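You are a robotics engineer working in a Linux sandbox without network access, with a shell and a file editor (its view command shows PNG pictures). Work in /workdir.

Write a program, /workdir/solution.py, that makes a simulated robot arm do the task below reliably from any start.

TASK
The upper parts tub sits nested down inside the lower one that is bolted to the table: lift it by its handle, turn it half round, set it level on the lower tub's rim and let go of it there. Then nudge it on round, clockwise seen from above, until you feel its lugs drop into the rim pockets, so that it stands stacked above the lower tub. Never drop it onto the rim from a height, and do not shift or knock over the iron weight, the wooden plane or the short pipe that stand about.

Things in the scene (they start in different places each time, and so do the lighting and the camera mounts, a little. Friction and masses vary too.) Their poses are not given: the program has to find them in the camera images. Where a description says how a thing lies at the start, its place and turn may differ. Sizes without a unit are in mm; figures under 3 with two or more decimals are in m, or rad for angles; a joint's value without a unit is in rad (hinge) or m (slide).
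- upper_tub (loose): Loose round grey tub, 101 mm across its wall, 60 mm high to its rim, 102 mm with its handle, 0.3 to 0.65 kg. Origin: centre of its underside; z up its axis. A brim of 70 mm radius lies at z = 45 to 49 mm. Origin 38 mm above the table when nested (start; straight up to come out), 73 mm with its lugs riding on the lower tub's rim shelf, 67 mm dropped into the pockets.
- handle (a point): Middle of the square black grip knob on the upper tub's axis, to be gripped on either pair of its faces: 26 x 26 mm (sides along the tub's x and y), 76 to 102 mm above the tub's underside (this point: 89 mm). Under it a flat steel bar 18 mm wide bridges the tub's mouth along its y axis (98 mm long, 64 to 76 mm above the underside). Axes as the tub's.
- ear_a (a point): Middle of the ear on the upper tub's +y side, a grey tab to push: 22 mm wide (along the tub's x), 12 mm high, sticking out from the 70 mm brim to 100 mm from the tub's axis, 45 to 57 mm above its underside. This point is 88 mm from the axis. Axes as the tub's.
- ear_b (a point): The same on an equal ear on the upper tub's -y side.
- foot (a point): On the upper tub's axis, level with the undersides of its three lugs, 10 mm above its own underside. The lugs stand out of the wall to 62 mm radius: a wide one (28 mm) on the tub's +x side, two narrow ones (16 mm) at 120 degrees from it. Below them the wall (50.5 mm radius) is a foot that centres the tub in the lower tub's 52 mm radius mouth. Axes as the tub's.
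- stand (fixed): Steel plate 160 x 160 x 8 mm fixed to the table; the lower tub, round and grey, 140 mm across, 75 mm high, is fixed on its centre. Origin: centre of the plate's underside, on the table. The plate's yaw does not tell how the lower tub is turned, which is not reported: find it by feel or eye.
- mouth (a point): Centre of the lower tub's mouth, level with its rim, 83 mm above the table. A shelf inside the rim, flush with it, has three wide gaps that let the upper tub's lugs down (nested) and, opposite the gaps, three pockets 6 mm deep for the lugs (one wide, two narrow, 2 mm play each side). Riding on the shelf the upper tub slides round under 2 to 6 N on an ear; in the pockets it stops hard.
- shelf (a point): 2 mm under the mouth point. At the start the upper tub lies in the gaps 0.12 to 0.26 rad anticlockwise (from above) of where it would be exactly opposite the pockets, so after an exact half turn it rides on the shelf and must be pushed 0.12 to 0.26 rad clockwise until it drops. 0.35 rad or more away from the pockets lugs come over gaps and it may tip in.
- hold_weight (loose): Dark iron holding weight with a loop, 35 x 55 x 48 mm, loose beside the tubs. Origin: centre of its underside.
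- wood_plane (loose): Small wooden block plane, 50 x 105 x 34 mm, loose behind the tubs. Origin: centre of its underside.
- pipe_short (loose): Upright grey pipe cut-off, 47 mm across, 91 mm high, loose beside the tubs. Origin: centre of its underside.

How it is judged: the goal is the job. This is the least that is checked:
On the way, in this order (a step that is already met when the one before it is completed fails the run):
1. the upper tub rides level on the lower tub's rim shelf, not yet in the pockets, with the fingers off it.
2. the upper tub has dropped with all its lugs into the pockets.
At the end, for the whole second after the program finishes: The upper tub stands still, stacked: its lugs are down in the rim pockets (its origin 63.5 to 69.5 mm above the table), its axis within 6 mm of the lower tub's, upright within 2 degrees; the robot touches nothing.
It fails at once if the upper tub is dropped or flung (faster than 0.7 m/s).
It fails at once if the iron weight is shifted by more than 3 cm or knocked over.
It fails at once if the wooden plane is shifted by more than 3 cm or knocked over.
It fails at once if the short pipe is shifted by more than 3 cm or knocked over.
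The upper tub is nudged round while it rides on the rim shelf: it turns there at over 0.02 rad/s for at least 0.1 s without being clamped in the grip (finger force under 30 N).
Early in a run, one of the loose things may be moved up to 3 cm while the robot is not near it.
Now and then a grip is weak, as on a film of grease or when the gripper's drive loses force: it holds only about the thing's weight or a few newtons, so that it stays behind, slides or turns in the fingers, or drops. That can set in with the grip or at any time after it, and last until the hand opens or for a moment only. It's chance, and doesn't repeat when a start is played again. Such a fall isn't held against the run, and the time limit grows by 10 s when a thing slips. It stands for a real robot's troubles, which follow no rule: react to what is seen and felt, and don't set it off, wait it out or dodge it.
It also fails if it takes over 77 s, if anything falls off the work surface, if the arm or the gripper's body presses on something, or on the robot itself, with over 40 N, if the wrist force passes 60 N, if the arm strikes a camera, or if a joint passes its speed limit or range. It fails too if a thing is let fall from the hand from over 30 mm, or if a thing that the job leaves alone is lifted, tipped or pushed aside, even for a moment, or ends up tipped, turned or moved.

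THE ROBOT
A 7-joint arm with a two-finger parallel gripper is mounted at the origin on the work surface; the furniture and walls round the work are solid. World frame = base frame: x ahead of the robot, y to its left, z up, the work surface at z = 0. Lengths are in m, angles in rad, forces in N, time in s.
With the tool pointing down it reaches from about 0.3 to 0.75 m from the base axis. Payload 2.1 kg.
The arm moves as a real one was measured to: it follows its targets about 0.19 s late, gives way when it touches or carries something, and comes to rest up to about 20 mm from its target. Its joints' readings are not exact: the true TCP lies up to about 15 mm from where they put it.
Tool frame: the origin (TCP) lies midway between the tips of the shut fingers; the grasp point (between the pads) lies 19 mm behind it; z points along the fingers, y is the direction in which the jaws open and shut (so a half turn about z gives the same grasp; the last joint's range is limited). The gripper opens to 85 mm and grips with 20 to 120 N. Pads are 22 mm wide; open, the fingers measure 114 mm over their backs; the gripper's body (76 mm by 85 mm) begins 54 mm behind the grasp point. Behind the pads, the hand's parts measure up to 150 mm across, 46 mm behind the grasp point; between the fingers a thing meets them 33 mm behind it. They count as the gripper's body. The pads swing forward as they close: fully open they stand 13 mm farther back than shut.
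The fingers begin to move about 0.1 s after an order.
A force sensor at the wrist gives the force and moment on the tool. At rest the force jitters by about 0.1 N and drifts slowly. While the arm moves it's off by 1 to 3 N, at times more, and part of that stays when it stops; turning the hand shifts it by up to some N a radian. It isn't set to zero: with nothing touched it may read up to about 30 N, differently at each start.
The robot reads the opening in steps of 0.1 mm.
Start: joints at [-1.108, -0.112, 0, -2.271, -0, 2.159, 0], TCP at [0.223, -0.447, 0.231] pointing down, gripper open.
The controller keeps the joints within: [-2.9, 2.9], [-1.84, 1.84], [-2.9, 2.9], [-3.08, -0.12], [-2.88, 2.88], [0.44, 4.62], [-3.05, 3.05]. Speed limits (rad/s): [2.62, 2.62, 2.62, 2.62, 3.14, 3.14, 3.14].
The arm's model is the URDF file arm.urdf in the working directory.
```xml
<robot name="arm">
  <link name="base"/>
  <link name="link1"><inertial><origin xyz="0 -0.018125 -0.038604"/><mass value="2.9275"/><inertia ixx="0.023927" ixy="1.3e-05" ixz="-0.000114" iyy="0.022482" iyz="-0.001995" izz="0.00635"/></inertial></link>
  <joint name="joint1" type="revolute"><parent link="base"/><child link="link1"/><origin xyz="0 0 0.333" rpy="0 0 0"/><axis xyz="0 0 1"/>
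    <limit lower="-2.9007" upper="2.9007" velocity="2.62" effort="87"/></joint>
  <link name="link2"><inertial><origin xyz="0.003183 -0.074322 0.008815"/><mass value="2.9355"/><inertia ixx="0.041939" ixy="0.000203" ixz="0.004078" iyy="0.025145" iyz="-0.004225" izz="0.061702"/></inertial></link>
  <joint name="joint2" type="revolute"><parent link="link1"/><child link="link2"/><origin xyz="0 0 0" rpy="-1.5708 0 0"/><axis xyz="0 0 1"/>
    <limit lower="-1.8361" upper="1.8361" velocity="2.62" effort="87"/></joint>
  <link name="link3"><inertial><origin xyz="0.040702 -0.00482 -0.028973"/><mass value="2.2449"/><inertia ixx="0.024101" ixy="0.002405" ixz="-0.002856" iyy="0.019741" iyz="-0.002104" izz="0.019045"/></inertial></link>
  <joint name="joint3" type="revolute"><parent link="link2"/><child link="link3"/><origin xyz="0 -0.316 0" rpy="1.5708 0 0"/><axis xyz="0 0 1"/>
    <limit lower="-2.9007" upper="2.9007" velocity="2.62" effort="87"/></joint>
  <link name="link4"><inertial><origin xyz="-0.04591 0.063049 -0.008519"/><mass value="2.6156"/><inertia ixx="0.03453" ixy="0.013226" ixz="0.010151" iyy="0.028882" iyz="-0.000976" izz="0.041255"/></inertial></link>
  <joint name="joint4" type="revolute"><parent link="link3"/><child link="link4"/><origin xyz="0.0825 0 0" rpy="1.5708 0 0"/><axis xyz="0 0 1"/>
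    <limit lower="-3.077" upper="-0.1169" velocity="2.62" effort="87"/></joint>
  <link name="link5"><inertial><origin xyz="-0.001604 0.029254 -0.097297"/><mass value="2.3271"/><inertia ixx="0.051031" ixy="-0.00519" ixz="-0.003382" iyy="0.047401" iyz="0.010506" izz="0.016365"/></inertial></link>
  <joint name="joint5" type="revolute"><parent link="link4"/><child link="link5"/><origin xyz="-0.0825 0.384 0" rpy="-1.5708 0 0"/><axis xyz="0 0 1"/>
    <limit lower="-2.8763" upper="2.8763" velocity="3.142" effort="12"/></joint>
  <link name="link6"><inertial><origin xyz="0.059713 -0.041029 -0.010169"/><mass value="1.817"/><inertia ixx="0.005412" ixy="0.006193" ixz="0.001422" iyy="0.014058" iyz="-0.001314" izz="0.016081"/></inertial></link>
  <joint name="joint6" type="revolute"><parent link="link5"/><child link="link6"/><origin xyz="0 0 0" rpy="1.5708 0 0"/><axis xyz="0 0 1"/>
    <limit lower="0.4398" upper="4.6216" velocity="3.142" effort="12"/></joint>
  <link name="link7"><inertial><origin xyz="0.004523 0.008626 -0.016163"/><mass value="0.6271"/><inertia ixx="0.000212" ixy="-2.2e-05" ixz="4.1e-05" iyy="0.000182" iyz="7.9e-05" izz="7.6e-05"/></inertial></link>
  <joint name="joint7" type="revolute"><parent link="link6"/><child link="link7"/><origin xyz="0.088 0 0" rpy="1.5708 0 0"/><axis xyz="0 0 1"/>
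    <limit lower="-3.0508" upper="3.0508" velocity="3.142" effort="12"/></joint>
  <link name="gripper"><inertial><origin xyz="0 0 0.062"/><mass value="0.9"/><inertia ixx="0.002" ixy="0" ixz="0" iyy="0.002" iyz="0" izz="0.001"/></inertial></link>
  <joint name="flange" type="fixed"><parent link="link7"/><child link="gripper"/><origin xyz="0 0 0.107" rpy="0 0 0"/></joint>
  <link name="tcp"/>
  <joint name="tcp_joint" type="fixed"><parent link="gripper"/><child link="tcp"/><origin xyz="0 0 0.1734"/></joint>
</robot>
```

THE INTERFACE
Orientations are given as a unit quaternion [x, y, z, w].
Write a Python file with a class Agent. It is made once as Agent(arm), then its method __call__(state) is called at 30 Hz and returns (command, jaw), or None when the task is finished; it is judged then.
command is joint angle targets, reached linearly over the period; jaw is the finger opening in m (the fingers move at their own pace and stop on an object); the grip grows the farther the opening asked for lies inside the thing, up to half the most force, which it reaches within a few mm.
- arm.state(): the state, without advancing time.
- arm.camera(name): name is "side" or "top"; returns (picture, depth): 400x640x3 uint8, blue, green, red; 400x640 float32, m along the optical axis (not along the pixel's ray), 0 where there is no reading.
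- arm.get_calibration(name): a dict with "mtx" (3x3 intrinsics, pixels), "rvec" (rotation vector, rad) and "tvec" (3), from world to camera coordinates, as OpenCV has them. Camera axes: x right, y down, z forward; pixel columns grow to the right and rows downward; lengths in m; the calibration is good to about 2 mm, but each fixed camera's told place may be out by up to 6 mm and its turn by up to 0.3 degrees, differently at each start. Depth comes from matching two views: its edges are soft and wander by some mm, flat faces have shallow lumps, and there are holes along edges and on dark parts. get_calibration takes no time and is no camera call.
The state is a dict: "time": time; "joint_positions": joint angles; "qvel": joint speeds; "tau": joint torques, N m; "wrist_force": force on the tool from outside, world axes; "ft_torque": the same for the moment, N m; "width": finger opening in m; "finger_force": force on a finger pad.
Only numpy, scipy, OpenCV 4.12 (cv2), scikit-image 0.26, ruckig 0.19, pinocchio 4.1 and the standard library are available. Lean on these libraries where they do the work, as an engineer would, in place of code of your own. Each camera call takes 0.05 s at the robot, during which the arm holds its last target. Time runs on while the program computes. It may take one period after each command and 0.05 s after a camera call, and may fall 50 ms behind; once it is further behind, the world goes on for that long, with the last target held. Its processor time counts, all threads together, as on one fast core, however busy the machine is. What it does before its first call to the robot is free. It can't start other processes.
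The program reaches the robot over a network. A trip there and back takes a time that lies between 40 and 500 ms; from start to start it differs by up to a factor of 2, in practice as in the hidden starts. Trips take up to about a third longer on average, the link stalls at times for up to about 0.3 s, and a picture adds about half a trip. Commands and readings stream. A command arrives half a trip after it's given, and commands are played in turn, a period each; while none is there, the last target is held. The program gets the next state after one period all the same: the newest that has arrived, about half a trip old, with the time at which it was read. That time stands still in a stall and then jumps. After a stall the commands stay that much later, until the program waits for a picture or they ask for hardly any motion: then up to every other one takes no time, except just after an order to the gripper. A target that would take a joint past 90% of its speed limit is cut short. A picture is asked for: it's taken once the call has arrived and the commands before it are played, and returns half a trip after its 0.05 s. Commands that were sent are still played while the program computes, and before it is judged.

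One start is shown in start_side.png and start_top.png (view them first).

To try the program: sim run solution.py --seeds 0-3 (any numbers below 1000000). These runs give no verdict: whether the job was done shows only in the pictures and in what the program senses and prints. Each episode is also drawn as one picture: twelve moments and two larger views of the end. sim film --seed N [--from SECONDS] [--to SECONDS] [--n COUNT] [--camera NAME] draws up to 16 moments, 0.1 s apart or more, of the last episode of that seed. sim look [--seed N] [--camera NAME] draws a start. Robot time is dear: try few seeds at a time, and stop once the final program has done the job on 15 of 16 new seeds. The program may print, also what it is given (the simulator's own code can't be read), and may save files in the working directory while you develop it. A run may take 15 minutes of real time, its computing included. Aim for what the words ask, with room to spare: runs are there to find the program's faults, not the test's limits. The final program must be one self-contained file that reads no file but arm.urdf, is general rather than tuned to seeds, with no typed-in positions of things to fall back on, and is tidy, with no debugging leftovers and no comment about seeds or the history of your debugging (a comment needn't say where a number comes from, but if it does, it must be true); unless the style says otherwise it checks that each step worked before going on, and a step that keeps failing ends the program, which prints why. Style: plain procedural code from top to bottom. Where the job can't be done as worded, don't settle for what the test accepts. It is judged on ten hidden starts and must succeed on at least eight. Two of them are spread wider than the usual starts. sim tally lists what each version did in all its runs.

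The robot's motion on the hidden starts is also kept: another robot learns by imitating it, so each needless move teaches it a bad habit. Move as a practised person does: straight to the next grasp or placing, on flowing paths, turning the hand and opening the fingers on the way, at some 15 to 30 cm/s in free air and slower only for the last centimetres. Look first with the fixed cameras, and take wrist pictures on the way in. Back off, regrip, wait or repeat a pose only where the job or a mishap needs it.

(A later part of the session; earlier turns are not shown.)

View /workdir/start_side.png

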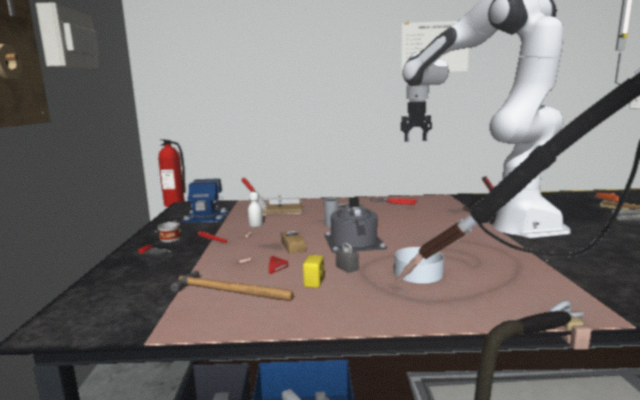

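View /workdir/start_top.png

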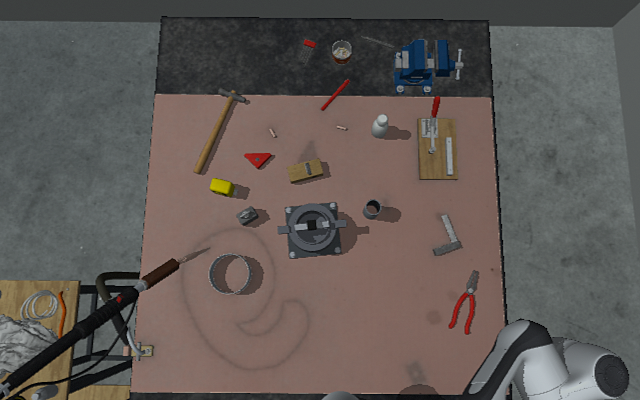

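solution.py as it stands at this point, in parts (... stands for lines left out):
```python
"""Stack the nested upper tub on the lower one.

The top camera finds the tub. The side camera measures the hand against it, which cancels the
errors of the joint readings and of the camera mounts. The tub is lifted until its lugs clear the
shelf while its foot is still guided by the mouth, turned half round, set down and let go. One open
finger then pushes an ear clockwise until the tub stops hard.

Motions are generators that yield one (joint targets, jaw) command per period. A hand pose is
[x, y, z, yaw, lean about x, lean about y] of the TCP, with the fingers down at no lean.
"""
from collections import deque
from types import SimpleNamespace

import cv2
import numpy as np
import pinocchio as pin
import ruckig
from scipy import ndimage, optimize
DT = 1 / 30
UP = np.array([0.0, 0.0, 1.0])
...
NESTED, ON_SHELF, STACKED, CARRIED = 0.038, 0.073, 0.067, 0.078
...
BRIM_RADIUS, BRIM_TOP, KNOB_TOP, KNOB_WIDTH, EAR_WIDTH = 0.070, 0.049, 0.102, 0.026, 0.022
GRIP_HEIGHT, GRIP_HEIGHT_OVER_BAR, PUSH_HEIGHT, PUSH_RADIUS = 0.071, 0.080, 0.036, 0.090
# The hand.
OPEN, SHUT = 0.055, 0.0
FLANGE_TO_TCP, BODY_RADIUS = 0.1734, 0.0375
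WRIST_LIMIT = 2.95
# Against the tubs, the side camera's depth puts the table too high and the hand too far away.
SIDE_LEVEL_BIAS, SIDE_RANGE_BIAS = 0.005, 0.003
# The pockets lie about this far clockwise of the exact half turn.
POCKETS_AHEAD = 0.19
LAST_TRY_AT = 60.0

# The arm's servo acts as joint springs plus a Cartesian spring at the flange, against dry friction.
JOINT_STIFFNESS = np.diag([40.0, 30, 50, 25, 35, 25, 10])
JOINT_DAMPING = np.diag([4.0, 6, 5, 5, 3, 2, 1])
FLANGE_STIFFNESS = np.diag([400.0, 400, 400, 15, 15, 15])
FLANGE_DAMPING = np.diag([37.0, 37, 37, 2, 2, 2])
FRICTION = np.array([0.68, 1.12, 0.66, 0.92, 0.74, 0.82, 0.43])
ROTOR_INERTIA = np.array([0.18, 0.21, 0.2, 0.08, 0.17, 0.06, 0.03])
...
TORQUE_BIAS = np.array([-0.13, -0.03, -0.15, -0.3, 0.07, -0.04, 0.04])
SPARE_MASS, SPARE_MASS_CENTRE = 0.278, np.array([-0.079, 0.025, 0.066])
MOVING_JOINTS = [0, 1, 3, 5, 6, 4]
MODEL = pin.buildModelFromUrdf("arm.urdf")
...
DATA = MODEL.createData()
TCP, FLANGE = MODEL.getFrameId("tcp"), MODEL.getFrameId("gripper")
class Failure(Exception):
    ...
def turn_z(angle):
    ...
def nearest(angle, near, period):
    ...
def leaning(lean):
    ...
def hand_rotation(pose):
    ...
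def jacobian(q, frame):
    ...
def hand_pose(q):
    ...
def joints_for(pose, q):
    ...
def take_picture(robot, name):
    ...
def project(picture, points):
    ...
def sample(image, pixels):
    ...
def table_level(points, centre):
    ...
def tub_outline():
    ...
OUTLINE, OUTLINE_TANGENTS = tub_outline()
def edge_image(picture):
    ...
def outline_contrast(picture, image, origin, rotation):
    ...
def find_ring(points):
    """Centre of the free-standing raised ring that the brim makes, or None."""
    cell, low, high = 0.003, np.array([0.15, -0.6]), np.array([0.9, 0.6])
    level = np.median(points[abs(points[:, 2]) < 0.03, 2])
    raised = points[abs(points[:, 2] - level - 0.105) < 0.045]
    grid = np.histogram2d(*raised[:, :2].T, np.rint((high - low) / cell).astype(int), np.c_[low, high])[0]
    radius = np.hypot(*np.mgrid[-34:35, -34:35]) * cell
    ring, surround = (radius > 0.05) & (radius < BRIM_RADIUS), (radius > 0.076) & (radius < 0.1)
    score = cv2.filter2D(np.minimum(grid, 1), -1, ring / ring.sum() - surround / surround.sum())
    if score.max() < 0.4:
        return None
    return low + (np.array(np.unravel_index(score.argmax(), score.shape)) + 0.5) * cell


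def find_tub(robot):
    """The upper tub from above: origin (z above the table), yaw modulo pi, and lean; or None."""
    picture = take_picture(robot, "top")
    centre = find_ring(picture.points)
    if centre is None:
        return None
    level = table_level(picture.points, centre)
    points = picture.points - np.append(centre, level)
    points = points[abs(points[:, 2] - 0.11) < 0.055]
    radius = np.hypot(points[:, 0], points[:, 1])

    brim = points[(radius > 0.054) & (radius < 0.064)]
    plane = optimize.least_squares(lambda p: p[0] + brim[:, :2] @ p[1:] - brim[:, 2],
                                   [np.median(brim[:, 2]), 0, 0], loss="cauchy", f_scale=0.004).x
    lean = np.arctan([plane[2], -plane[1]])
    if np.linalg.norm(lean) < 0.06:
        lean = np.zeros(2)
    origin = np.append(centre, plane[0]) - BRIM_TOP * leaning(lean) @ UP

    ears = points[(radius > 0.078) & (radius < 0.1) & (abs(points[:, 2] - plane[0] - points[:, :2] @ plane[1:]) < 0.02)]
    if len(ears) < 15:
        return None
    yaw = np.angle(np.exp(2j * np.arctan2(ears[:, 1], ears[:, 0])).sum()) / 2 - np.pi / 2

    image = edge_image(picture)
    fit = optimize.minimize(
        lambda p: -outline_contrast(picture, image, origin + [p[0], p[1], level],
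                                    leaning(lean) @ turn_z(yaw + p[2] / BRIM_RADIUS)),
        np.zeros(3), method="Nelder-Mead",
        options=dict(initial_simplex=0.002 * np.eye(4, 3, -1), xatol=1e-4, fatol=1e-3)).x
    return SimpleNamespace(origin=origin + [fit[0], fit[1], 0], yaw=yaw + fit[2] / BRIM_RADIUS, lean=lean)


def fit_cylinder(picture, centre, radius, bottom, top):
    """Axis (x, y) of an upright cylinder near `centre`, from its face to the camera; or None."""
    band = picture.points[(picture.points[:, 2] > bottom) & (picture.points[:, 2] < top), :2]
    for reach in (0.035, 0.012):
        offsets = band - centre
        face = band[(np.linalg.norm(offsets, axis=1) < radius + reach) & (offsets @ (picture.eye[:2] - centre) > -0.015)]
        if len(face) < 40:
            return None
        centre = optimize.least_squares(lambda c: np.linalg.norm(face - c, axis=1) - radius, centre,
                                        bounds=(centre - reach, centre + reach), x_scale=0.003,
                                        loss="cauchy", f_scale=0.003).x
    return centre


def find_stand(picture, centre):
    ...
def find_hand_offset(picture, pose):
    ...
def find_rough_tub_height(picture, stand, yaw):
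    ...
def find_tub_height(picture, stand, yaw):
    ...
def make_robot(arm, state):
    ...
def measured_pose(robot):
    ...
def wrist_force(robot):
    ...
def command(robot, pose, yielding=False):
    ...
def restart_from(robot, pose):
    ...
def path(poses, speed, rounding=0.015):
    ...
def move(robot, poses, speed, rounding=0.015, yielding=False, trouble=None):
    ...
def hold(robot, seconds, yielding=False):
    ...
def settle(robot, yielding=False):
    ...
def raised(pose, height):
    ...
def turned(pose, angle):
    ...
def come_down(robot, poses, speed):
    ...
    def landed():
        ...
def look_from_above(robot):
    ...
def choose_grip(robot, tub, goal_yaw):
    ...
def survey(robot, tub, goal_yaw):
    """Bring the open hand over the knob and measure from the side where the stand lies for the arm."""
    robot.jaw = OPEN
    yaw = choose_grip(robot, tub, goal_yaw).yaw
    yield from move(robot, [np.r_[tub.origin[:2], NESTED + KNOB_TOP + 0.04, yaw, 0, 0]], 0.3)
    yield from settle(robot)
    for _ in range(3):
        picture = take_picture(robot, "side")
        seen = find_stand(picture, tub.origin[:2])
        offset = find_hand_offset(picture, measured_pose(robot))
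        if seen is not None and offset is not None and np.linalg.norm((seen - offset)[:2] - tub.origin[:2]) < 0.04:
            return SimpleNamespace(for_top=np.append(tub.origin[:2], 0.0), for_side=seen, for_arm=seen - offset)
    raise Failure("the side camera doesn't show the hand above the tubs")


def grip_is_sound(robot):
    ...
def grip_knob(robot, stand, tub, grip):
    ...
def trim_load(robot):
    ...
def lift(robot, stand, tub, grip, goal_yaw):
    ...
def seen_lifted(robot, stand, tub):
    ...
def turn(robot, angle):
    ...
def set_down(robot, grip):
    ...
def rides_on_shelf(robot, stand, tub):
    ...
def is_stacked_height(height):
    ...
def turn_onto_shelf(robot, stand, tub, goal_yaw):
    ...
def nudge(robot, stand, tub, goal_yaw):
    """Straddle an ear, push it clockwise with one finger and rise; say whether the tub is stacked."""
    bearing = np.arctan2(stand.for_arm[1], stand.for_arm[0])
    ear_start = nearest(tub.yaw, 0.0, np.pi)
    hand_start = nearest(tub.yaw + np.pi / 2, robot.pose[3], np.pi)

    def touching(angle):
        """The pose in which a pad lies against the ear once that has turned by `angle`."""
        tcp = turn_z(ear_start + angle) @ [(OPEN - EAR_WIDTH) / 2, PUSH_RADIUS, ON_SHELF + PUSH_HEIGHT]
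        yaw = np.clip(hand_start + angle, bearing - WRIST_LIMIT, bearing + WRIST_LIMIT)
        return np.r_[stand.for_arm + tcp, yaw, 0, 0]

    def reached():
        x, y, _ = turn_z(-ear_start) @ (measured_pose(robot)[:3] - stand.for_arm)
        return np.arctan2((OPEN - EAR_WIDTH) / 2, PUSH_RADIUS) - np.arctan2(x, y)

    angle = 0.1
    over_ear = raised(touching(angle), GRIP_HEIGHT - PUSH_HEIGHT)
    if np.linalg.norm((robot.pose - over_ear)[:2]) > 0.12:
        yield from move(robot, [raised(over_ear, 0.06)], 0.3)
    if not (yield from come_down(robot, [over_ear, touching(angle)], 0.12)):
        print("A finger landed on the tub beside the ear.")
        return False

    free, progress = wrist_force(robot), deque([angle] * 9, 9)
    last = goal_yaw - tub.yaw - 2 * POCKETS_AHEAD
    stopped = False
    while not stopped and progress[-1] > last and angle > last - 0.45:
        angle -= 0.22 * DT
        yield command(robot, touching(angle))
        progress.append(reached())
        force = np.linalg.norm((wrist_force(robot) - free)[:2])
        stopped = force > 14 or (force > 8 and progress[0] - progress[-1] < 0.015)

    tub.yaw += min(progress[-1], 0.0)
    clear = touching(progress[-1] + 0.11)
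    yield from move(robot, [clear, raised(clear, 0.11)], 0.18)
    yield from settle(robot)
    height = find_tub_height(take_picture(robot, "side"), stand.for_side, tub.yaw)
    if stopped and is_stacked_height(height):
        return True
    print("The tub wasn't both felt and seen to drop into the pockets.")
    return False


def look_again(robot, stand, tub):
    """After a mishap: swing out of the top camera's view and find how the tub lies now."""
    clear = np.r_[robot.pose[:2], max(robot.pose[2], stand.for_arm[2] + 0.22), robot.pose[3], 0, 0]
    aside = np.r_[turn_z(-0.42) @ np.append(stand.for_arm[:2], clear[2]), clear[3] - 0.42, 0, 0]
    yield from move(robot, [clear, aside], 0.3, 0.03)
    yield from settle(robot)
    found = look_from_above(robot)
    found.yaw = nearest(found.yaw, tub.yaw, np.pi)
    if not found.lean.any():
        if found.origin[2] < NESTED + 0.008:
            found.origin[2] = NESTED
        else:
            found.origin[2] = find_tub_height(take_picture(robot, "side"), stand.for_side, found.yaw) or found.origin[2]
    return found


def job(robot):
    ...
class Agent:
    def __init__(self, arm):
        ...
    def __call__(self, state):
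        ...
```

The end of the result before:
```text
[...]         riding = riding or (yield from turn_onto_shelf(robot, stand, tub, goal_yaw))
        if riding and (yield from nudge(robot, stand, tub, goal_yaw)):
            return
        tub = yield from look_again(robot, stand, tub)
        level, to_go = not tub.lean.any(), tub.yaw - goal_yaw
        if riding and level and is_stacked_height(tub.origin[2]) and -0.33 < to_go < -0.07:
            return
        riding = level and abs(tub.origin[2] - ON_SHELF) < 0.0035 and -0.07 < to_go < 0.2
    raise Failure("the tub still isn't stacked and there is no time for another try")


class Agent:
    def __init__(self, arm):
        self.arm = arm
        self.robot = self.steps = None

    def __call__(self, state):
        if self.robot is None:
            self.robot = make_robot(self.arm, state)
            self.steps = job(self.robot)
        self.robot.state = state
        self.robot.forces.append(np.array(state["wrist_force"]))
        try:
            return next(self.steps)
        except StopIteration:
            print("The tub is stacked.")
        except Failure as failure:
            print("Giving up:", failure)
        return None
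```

```bash
cd /workdir; python3 - <<'E'
s=open('solution.py').read()
def R(a,b):
    global s
    assert s.count(a)==1,a
    s=s.replace(a,b)
R('''    bearing = np.arctan2(stand.for_arm[1], stand.for_arm[0])
''','')
R('''        tcp = turn_z(ear_start + angle) @ [(OPEN - EAR_WIDTH) / 2, PUSH_RADIUS, ON_SHELF + PUSH_HEIGHT]
        yaw = np.clip(hand_start + angle, bearing - WRIST_LIMIT, bearing + WRIST_LIMIT)
        return np.r_[stand.for_arm + tcp, yaw, 0, 0]
''','''        tcp = stand.for_arm + turn_z(ear_start + angle) @ [beside, PUSH_RADIUS, ON_SHELF + PUSH_HEIGHT]
        bearing = np.arctan2(tcp[1], tcp[0])
        return np.r_[tcp, np.clip(hand_start + angle, bearing - WRIST_LIMIT, bearing + WRIST_LIMIT), 0, 0]
''')
R('''    ear_start = nearest''','''    beside = (OPEN - EAR_WIDTH) / 2
    ear_start = nearest''')
R('''    def reached():
''','''    def reached():
        """The angle for which `touching` gives the place where the hand is now."""
''')
R("np.arctan2((OPEN - EAR_WIDTH) / 2, PUSH_RADIUS)","np.arctan2(beside, PUSH_RADIUS)")
R('''    raised = points[abs''','''    tops = points[abs''');R("*raised[:, :2].T","*tops[:, :2].T")
R("= 0.005, 0.003","= 0.0042, 0.003")
R("LAST_TRY_AT = 60.0","# No new try is begun after this many seconds.\nLAST_TRY_AT = 60.0")
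R('''    ears = points[(radius > 0.078) & (radius < 0.1) & (abs(points[:, 2] - plane[0] - points[:, :2] @ plane[1:]) < 0.02)]
''','''    above_brim = points[:, 2] - plane[0] - points[:, :2] @ plane[1:]
    ears = points[(radius > 0.078) & (radius < 0.1) & (abs(above_brim) < 0.02)]
''')
R('''        face = band[(np.linalg.norm(offsets, axis=1) < radius + reach) & (offsets @ (picture.eye[:2] - centre) > -0.015)]
''','''        in_front = offsets @ (picture.eye[:2] - centre) > -0.015
        face = band[(np.linalg.norm(offsets, axis=1) < radius + reach) & in_front]
''')
R('''    if not found.lean.any():
        if found.origin[2] < NESTED + 0.008:
            found.origin[2] = NESTED
        else:
            found.origin[2] = find_tub_height(take_picture(robot, "side"), stand.for_side, found.yaw) or found.origin[2]
    return found''','''    if found.lean.any():
        return found
    if found.origin[2] < NESTED + 0.008:
        found.origin[2] = NESTED
    else:
        height = find_tub_height(take_picture(robot, "side"), stand.for_side, found.yaw)
        found.origin[2] = height or found.origin[2]
    return found''')
R('''    """Bring the open hand over the knob and measure from the side where the stand lies for the arm."""''','''    """Bring the open hand over the knob; return where the stand lies for each camera and for the arm."""''')
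R("Motions are generators that yield","Motions are generators that yield")
open('solution.py','w').write(s)
E
sim run solution.py --seeds 100-107
```

```text
seed 100: ran (16.85 s)
  peaks (forces smoothed over 0.04 s; joint_speed as a share of its limit): {'wrist_N': 9.13, 'joint_speed': 0.47}
  printed:
    The tub is stacked.
seed 101: ran (17.78 s)
  peaks (forces smoothed over 0.04 s; joint_speed as a share of its limit): {'wrist_N': 10.84, 'joint_speed': 0.47}
  printed:
    The tub is stacked.
seed 102: ran (17.05 s)
  peaks (forces smoothed over 0.04 s; joint_speed as a share of its limit): {'wrist_N': 9.87, 'joint_speed': 0.47}
  printed:
    The tub is stacked.
seed 103: ran (17.27 s)
  peaks (forces smoothed over 0.04 s; joint_speed as a share of its limit): {'wrist_N': 9.65, 'joint_speed': 0.47}
  printed:
    The tub is stacked.
seed 104: ran (17.13 s)
  peaks (forces smoothed over 0.04 s; joint_speed as a share of its limit): {'wrist_N': 9.75, 'joint_speed': 0.47}
  printed:
    The tub is stacked.
seed 105: ran (18.19 s)
  peaks (forces smoothed over 0.04 s; joint_speed as a share of its limit): {'wrist_N': 12.64, 'joint_speed': 0.47}
  printed:
    The tub is stacked.
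seed 106: ran (17.86 s, 0.06 s of it while the program computed)
  peaks (forces smoothed over 0.04 s; joint_speed as a share of its limit): {'wrist_N': 11.7, 'joint_speed': 0.47}
  printed:
    The tub is stacked.
seed 107: ran (28.16 s)
  peaks (forces smoothed over 0.04 s; joint_speed as a share of its limit): {'wrist_N': 9.25, 'joint_speed': 0.47}
  printed:
    The tub slipped or caught while it was turned.
    The tub didn't come up with the hand.
    The tub is stacked.
seed 100 drawn, picture: /workdir/pics/film_35_100.png
seed 101 drawn, picture: /workdir/pics/film_35_101.png
seed 102 drawn, picture: /workdir/pics/film_35_102.png
seed 103 drawn, picture: /workdir/pics/film_35_103.png
seed 104 drawn, picture: /workdir/pics/film_35_104.png
seed 105 drawn, picture: /workdir/pics/film_35_105.png
seed 106 drawn, picture: /workdir/pics/film_35_106.png
seed 107 drawn, picture: /workdir/pics/film_35_107.png
8 run
```

```bash
cd /workdir; sim run solution.py --seeds 108-115 | grep -v drawn; sim tally
```

View /workdir/pics/film_35_107.png

```text
seed 108: ran (16.77 s)
  peaks (forces smoothed over 0.04 s; joint_speed as a share of its limit): {'wrist_N': 10.92, 'joint_speed': 0.47}
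  printed:
    The tub is stacked.
seed 109: ran (17.31 s)
  peaks (forces smoothed over 0.04 s; joint_speed as a share of its limit): {'wrist_N': 9.94, 'joint_speed': 0.47}
  printed:
    The tub is stacked.
seed 110: ran (17.0 s)
  peaks (forces smoothed over 0.04 s; joint_speed as a share of its limit): {'wrist_N': 8.75, 'joint_speed': 0.47}
  printed:
    The tub is stacked.
seed 111: ran (18.08 s)
  peaks (forces smoothed over 0.04 s; joint_speed as a share of its limit): {'wrist_N': 10.87, 'joint_speed': 0.47}
  printed:
    The tub is stacked.
seed 112: ran (17.32 s, 0.06 s of it while the program computed)
  peaks (forces smoothed over 0.04 s; joint_speed as a share of its limit): {'wrist_N': 10.31, 'joint_speed': 0.47}
  printed:
    The tub is stacked.
seed 113: ran (17.86 s)
  peaks (forces smoothed over 0.04 s; joint_speed as a share of its limit): {'wrist_N': 11.12, 'joint_speed': 0.47}
  printed:
    The tub is stacked.
seed 114: ran (16.58 s)
  peaks (forces smoothed over 0.04 s; joint_speed as a share of its limit): {'wrist_N': 10.26, 'joint_speed': 0.48}
  printed:
    The tub is stacked.
seed 115: ran (17.12 s)
  peaks (forces smoothed over 0.04 s; joint_speed as a share of its limit): {'wrist_N': 10.46, 'joint_speed': 0.47}
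  printed:
    The tub is stacked.
8 run
version 1, probe.py: 6 runs, on seeds 0-5; peak wrist force 0 N, highest fall 0 mm, largest shift of a thing to be left alone 0 mm
version 2, exp1.py: 3 runs, on seeds 0-2; peak wrist force 1 N, highest fall 0 mm, largest shift of a thing to be left alone 0 mm
version 3, dev.py: 3 runs, on seeds 0-2; peak wrist force 14 N, highest fall 0 mm, largest shift of a thing to be left alone 6 mm
version 4, dev.py: 3 runs, on seeds 0-2; peak wrist force 13 N, highest fall 2 mm, largest shift of a thing to be left alone 0 mm
version 5, dev.py: 6 runs, on seeds 3-8; peak wrist force 13 N, highest fall 2 mm, largest shift of a thing to be left alone 0 mm
version 6, dev.py: 1 runs, on seeds 9; peak wrist force 11 N, highest fall 1 mm, largest shift of a thing to be left alone 0 mm
version 7, dev.py: 1 runs, on seeds 10; peak wrist force 10 N, highest fall 2 mm, largest shift of a thing to be left alone 0 mm
version 8, dev.py: 1 runs, on seeds 11; peak wrist force 10 N, highest fall 13 mm, largest shift of a thing to be left alone 0 mm
version 9, dev.py: 1 runs, on seeds 12; peak wrist force 10 N, highest fall 1 mm, largest shift of a thing to be left alone 0 mm
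version 10, dev.py: 1 runs, on seeds 13; peak wrist force 13 N, highest fall 22 mm, largest shift of a thing to be left alone 0 mm
version 11, dev.py: 1 runs, on seeds 4; peak wrist force 10 N, highest fall 1 mm, largest shift of a thing to be left alone 0 mm
version 12, solution.py as it stands: 16 runs, on seeds 100-115; peak wrist force 13 N, highest fall 2 mm, largest shift of a thing to be left alone 0 mm
```

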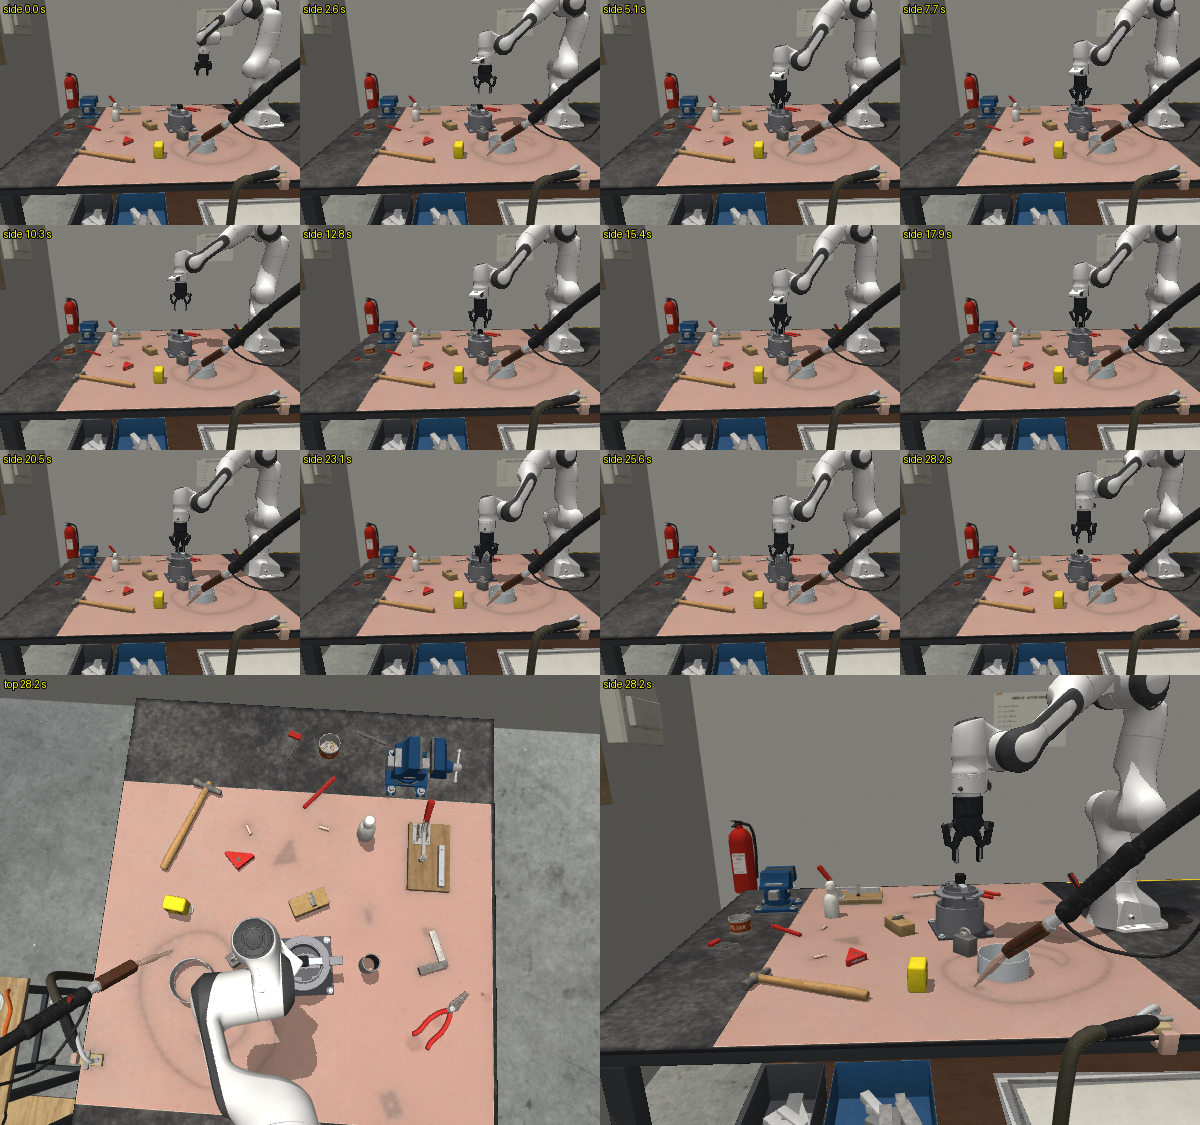

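```bash
cd /workdir; sim film --seed 107 --from 5.5 --to 16 --n 16 --camera side; python3 - <<'E'
import cv2,glob,numpy as np
r=[]
for s in range(100,116):
    im=cv2.imread(sorted(glob.glob(f'pics/film_3[5-9]_{s}.png')+glob.glob(f'pics/film_4?_{s}.png'))[0])[830:970,860:1040]
    o=cv2.resize(im,None,fx=2.6,fy=2.6,interpolation=cv2.INTER_CUBIC);cv2.putText(o,str(s),(5,20),0,.7,(0,0,255),2);r.append(o)
cv2.imwrite('o.png',np.vstack([np.hstack(r[i:i+4]) for i in range(0,16,4)]))
E
ls -t pics | head -3
```

View /workdir/o.png

```text
picture: /workdir/pics/part_0_107.png
part_0_107.png
film_43_115.png
film_43_114.png
```

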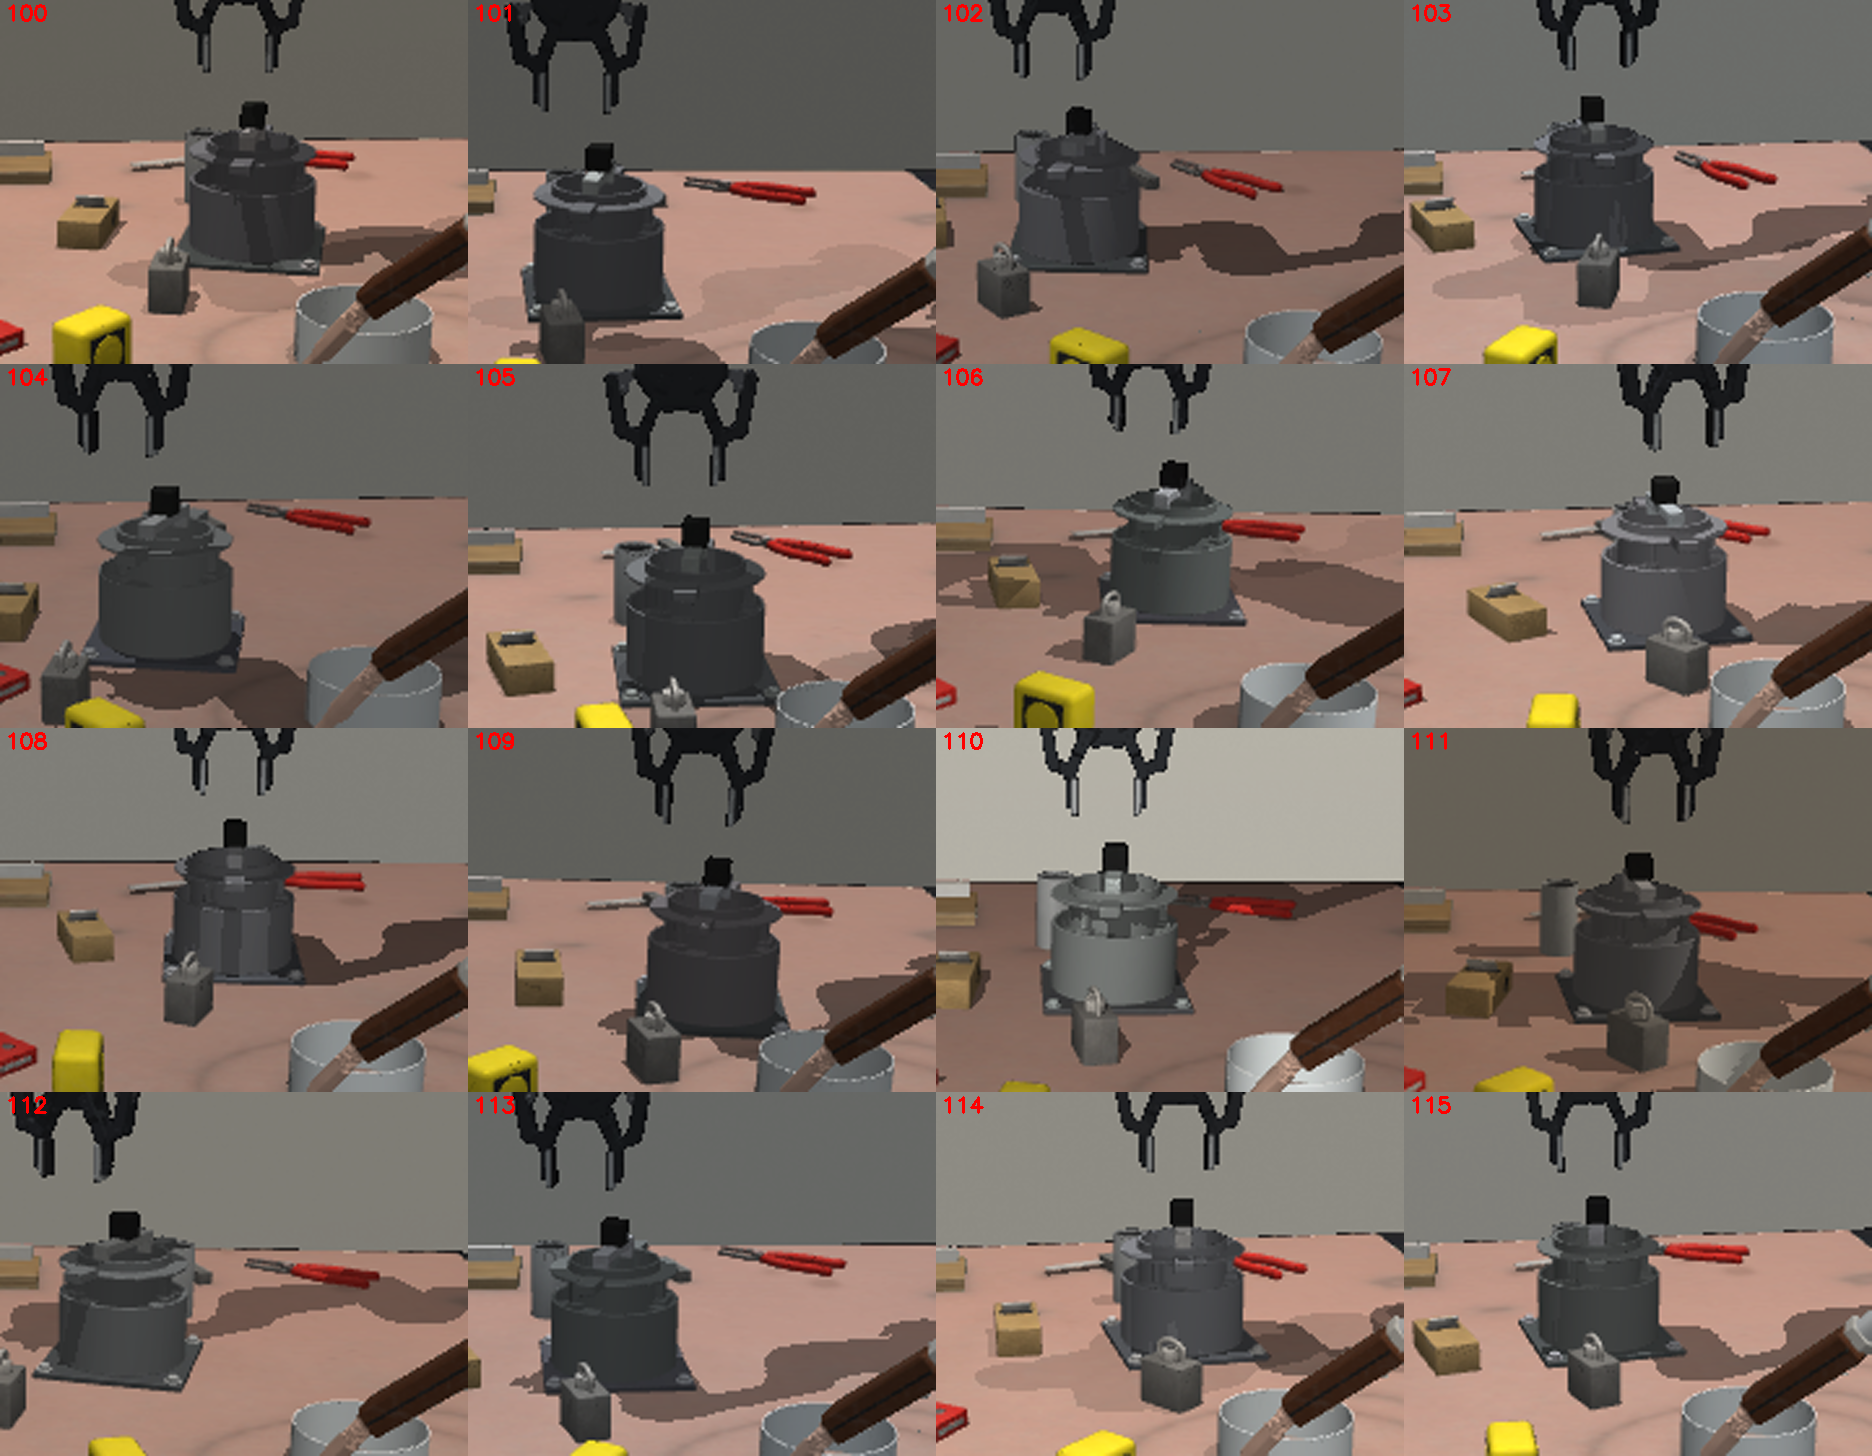

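View /workdir/pics/part_0_107.png

```bash
cd /workdir; mkdir -p dev; mv an*.py probe.py exp1.py kin.py vis.py view.py plot.py pl.py sv*.py osim.py dev.py devtail.py inject.py *.sh o*.png top.png side.png data dev/; rm -rf __pycache__; ls; grep -n "seed\|open(" solution.py; sim tally | tail -1
```

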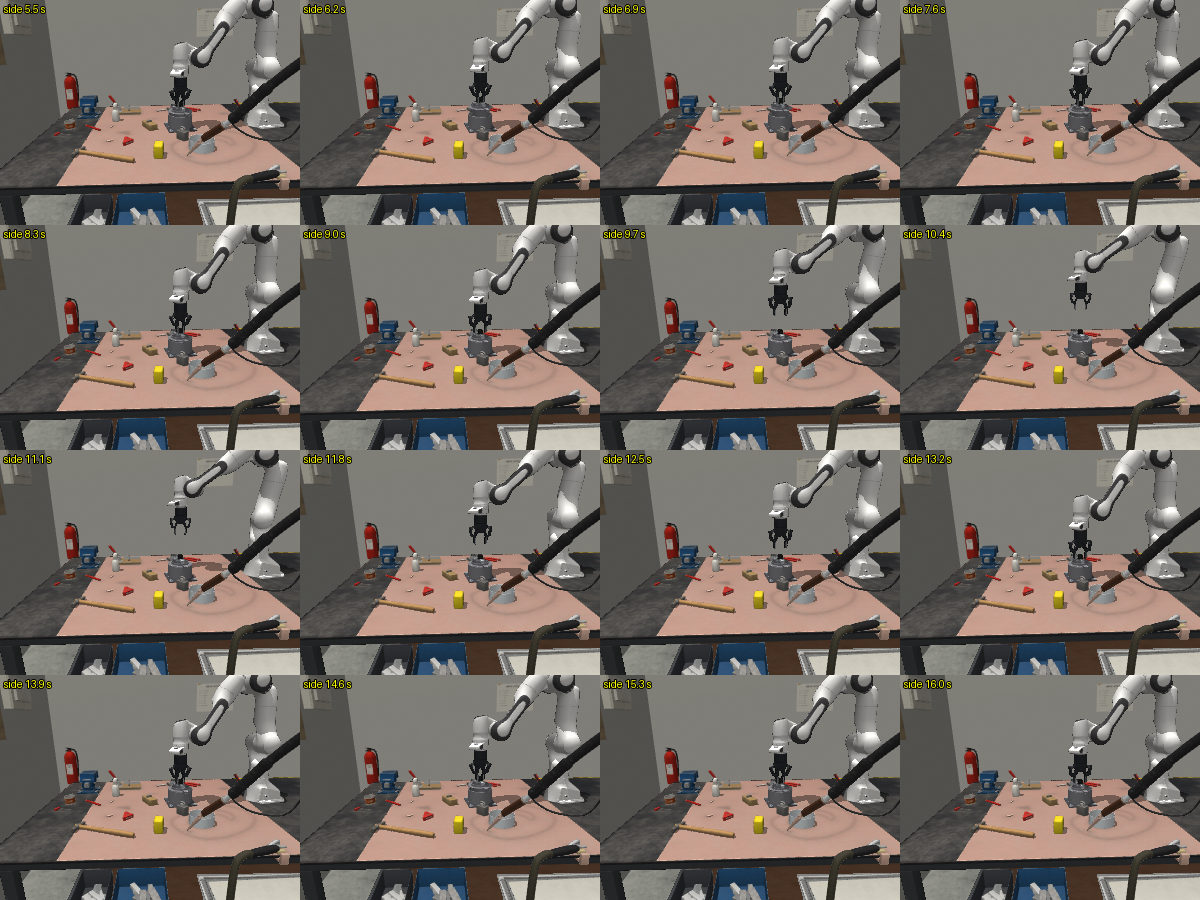

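```text
arm.urdf
dev
pics
solution.py
start_side.png
start_top.png
version 12, solution.py as it stands: 16 runs, on seeds 100-115; peak wrist force 13 N, highest fall 2 mm, largest shift of a thing to be left alone 0 mm
```

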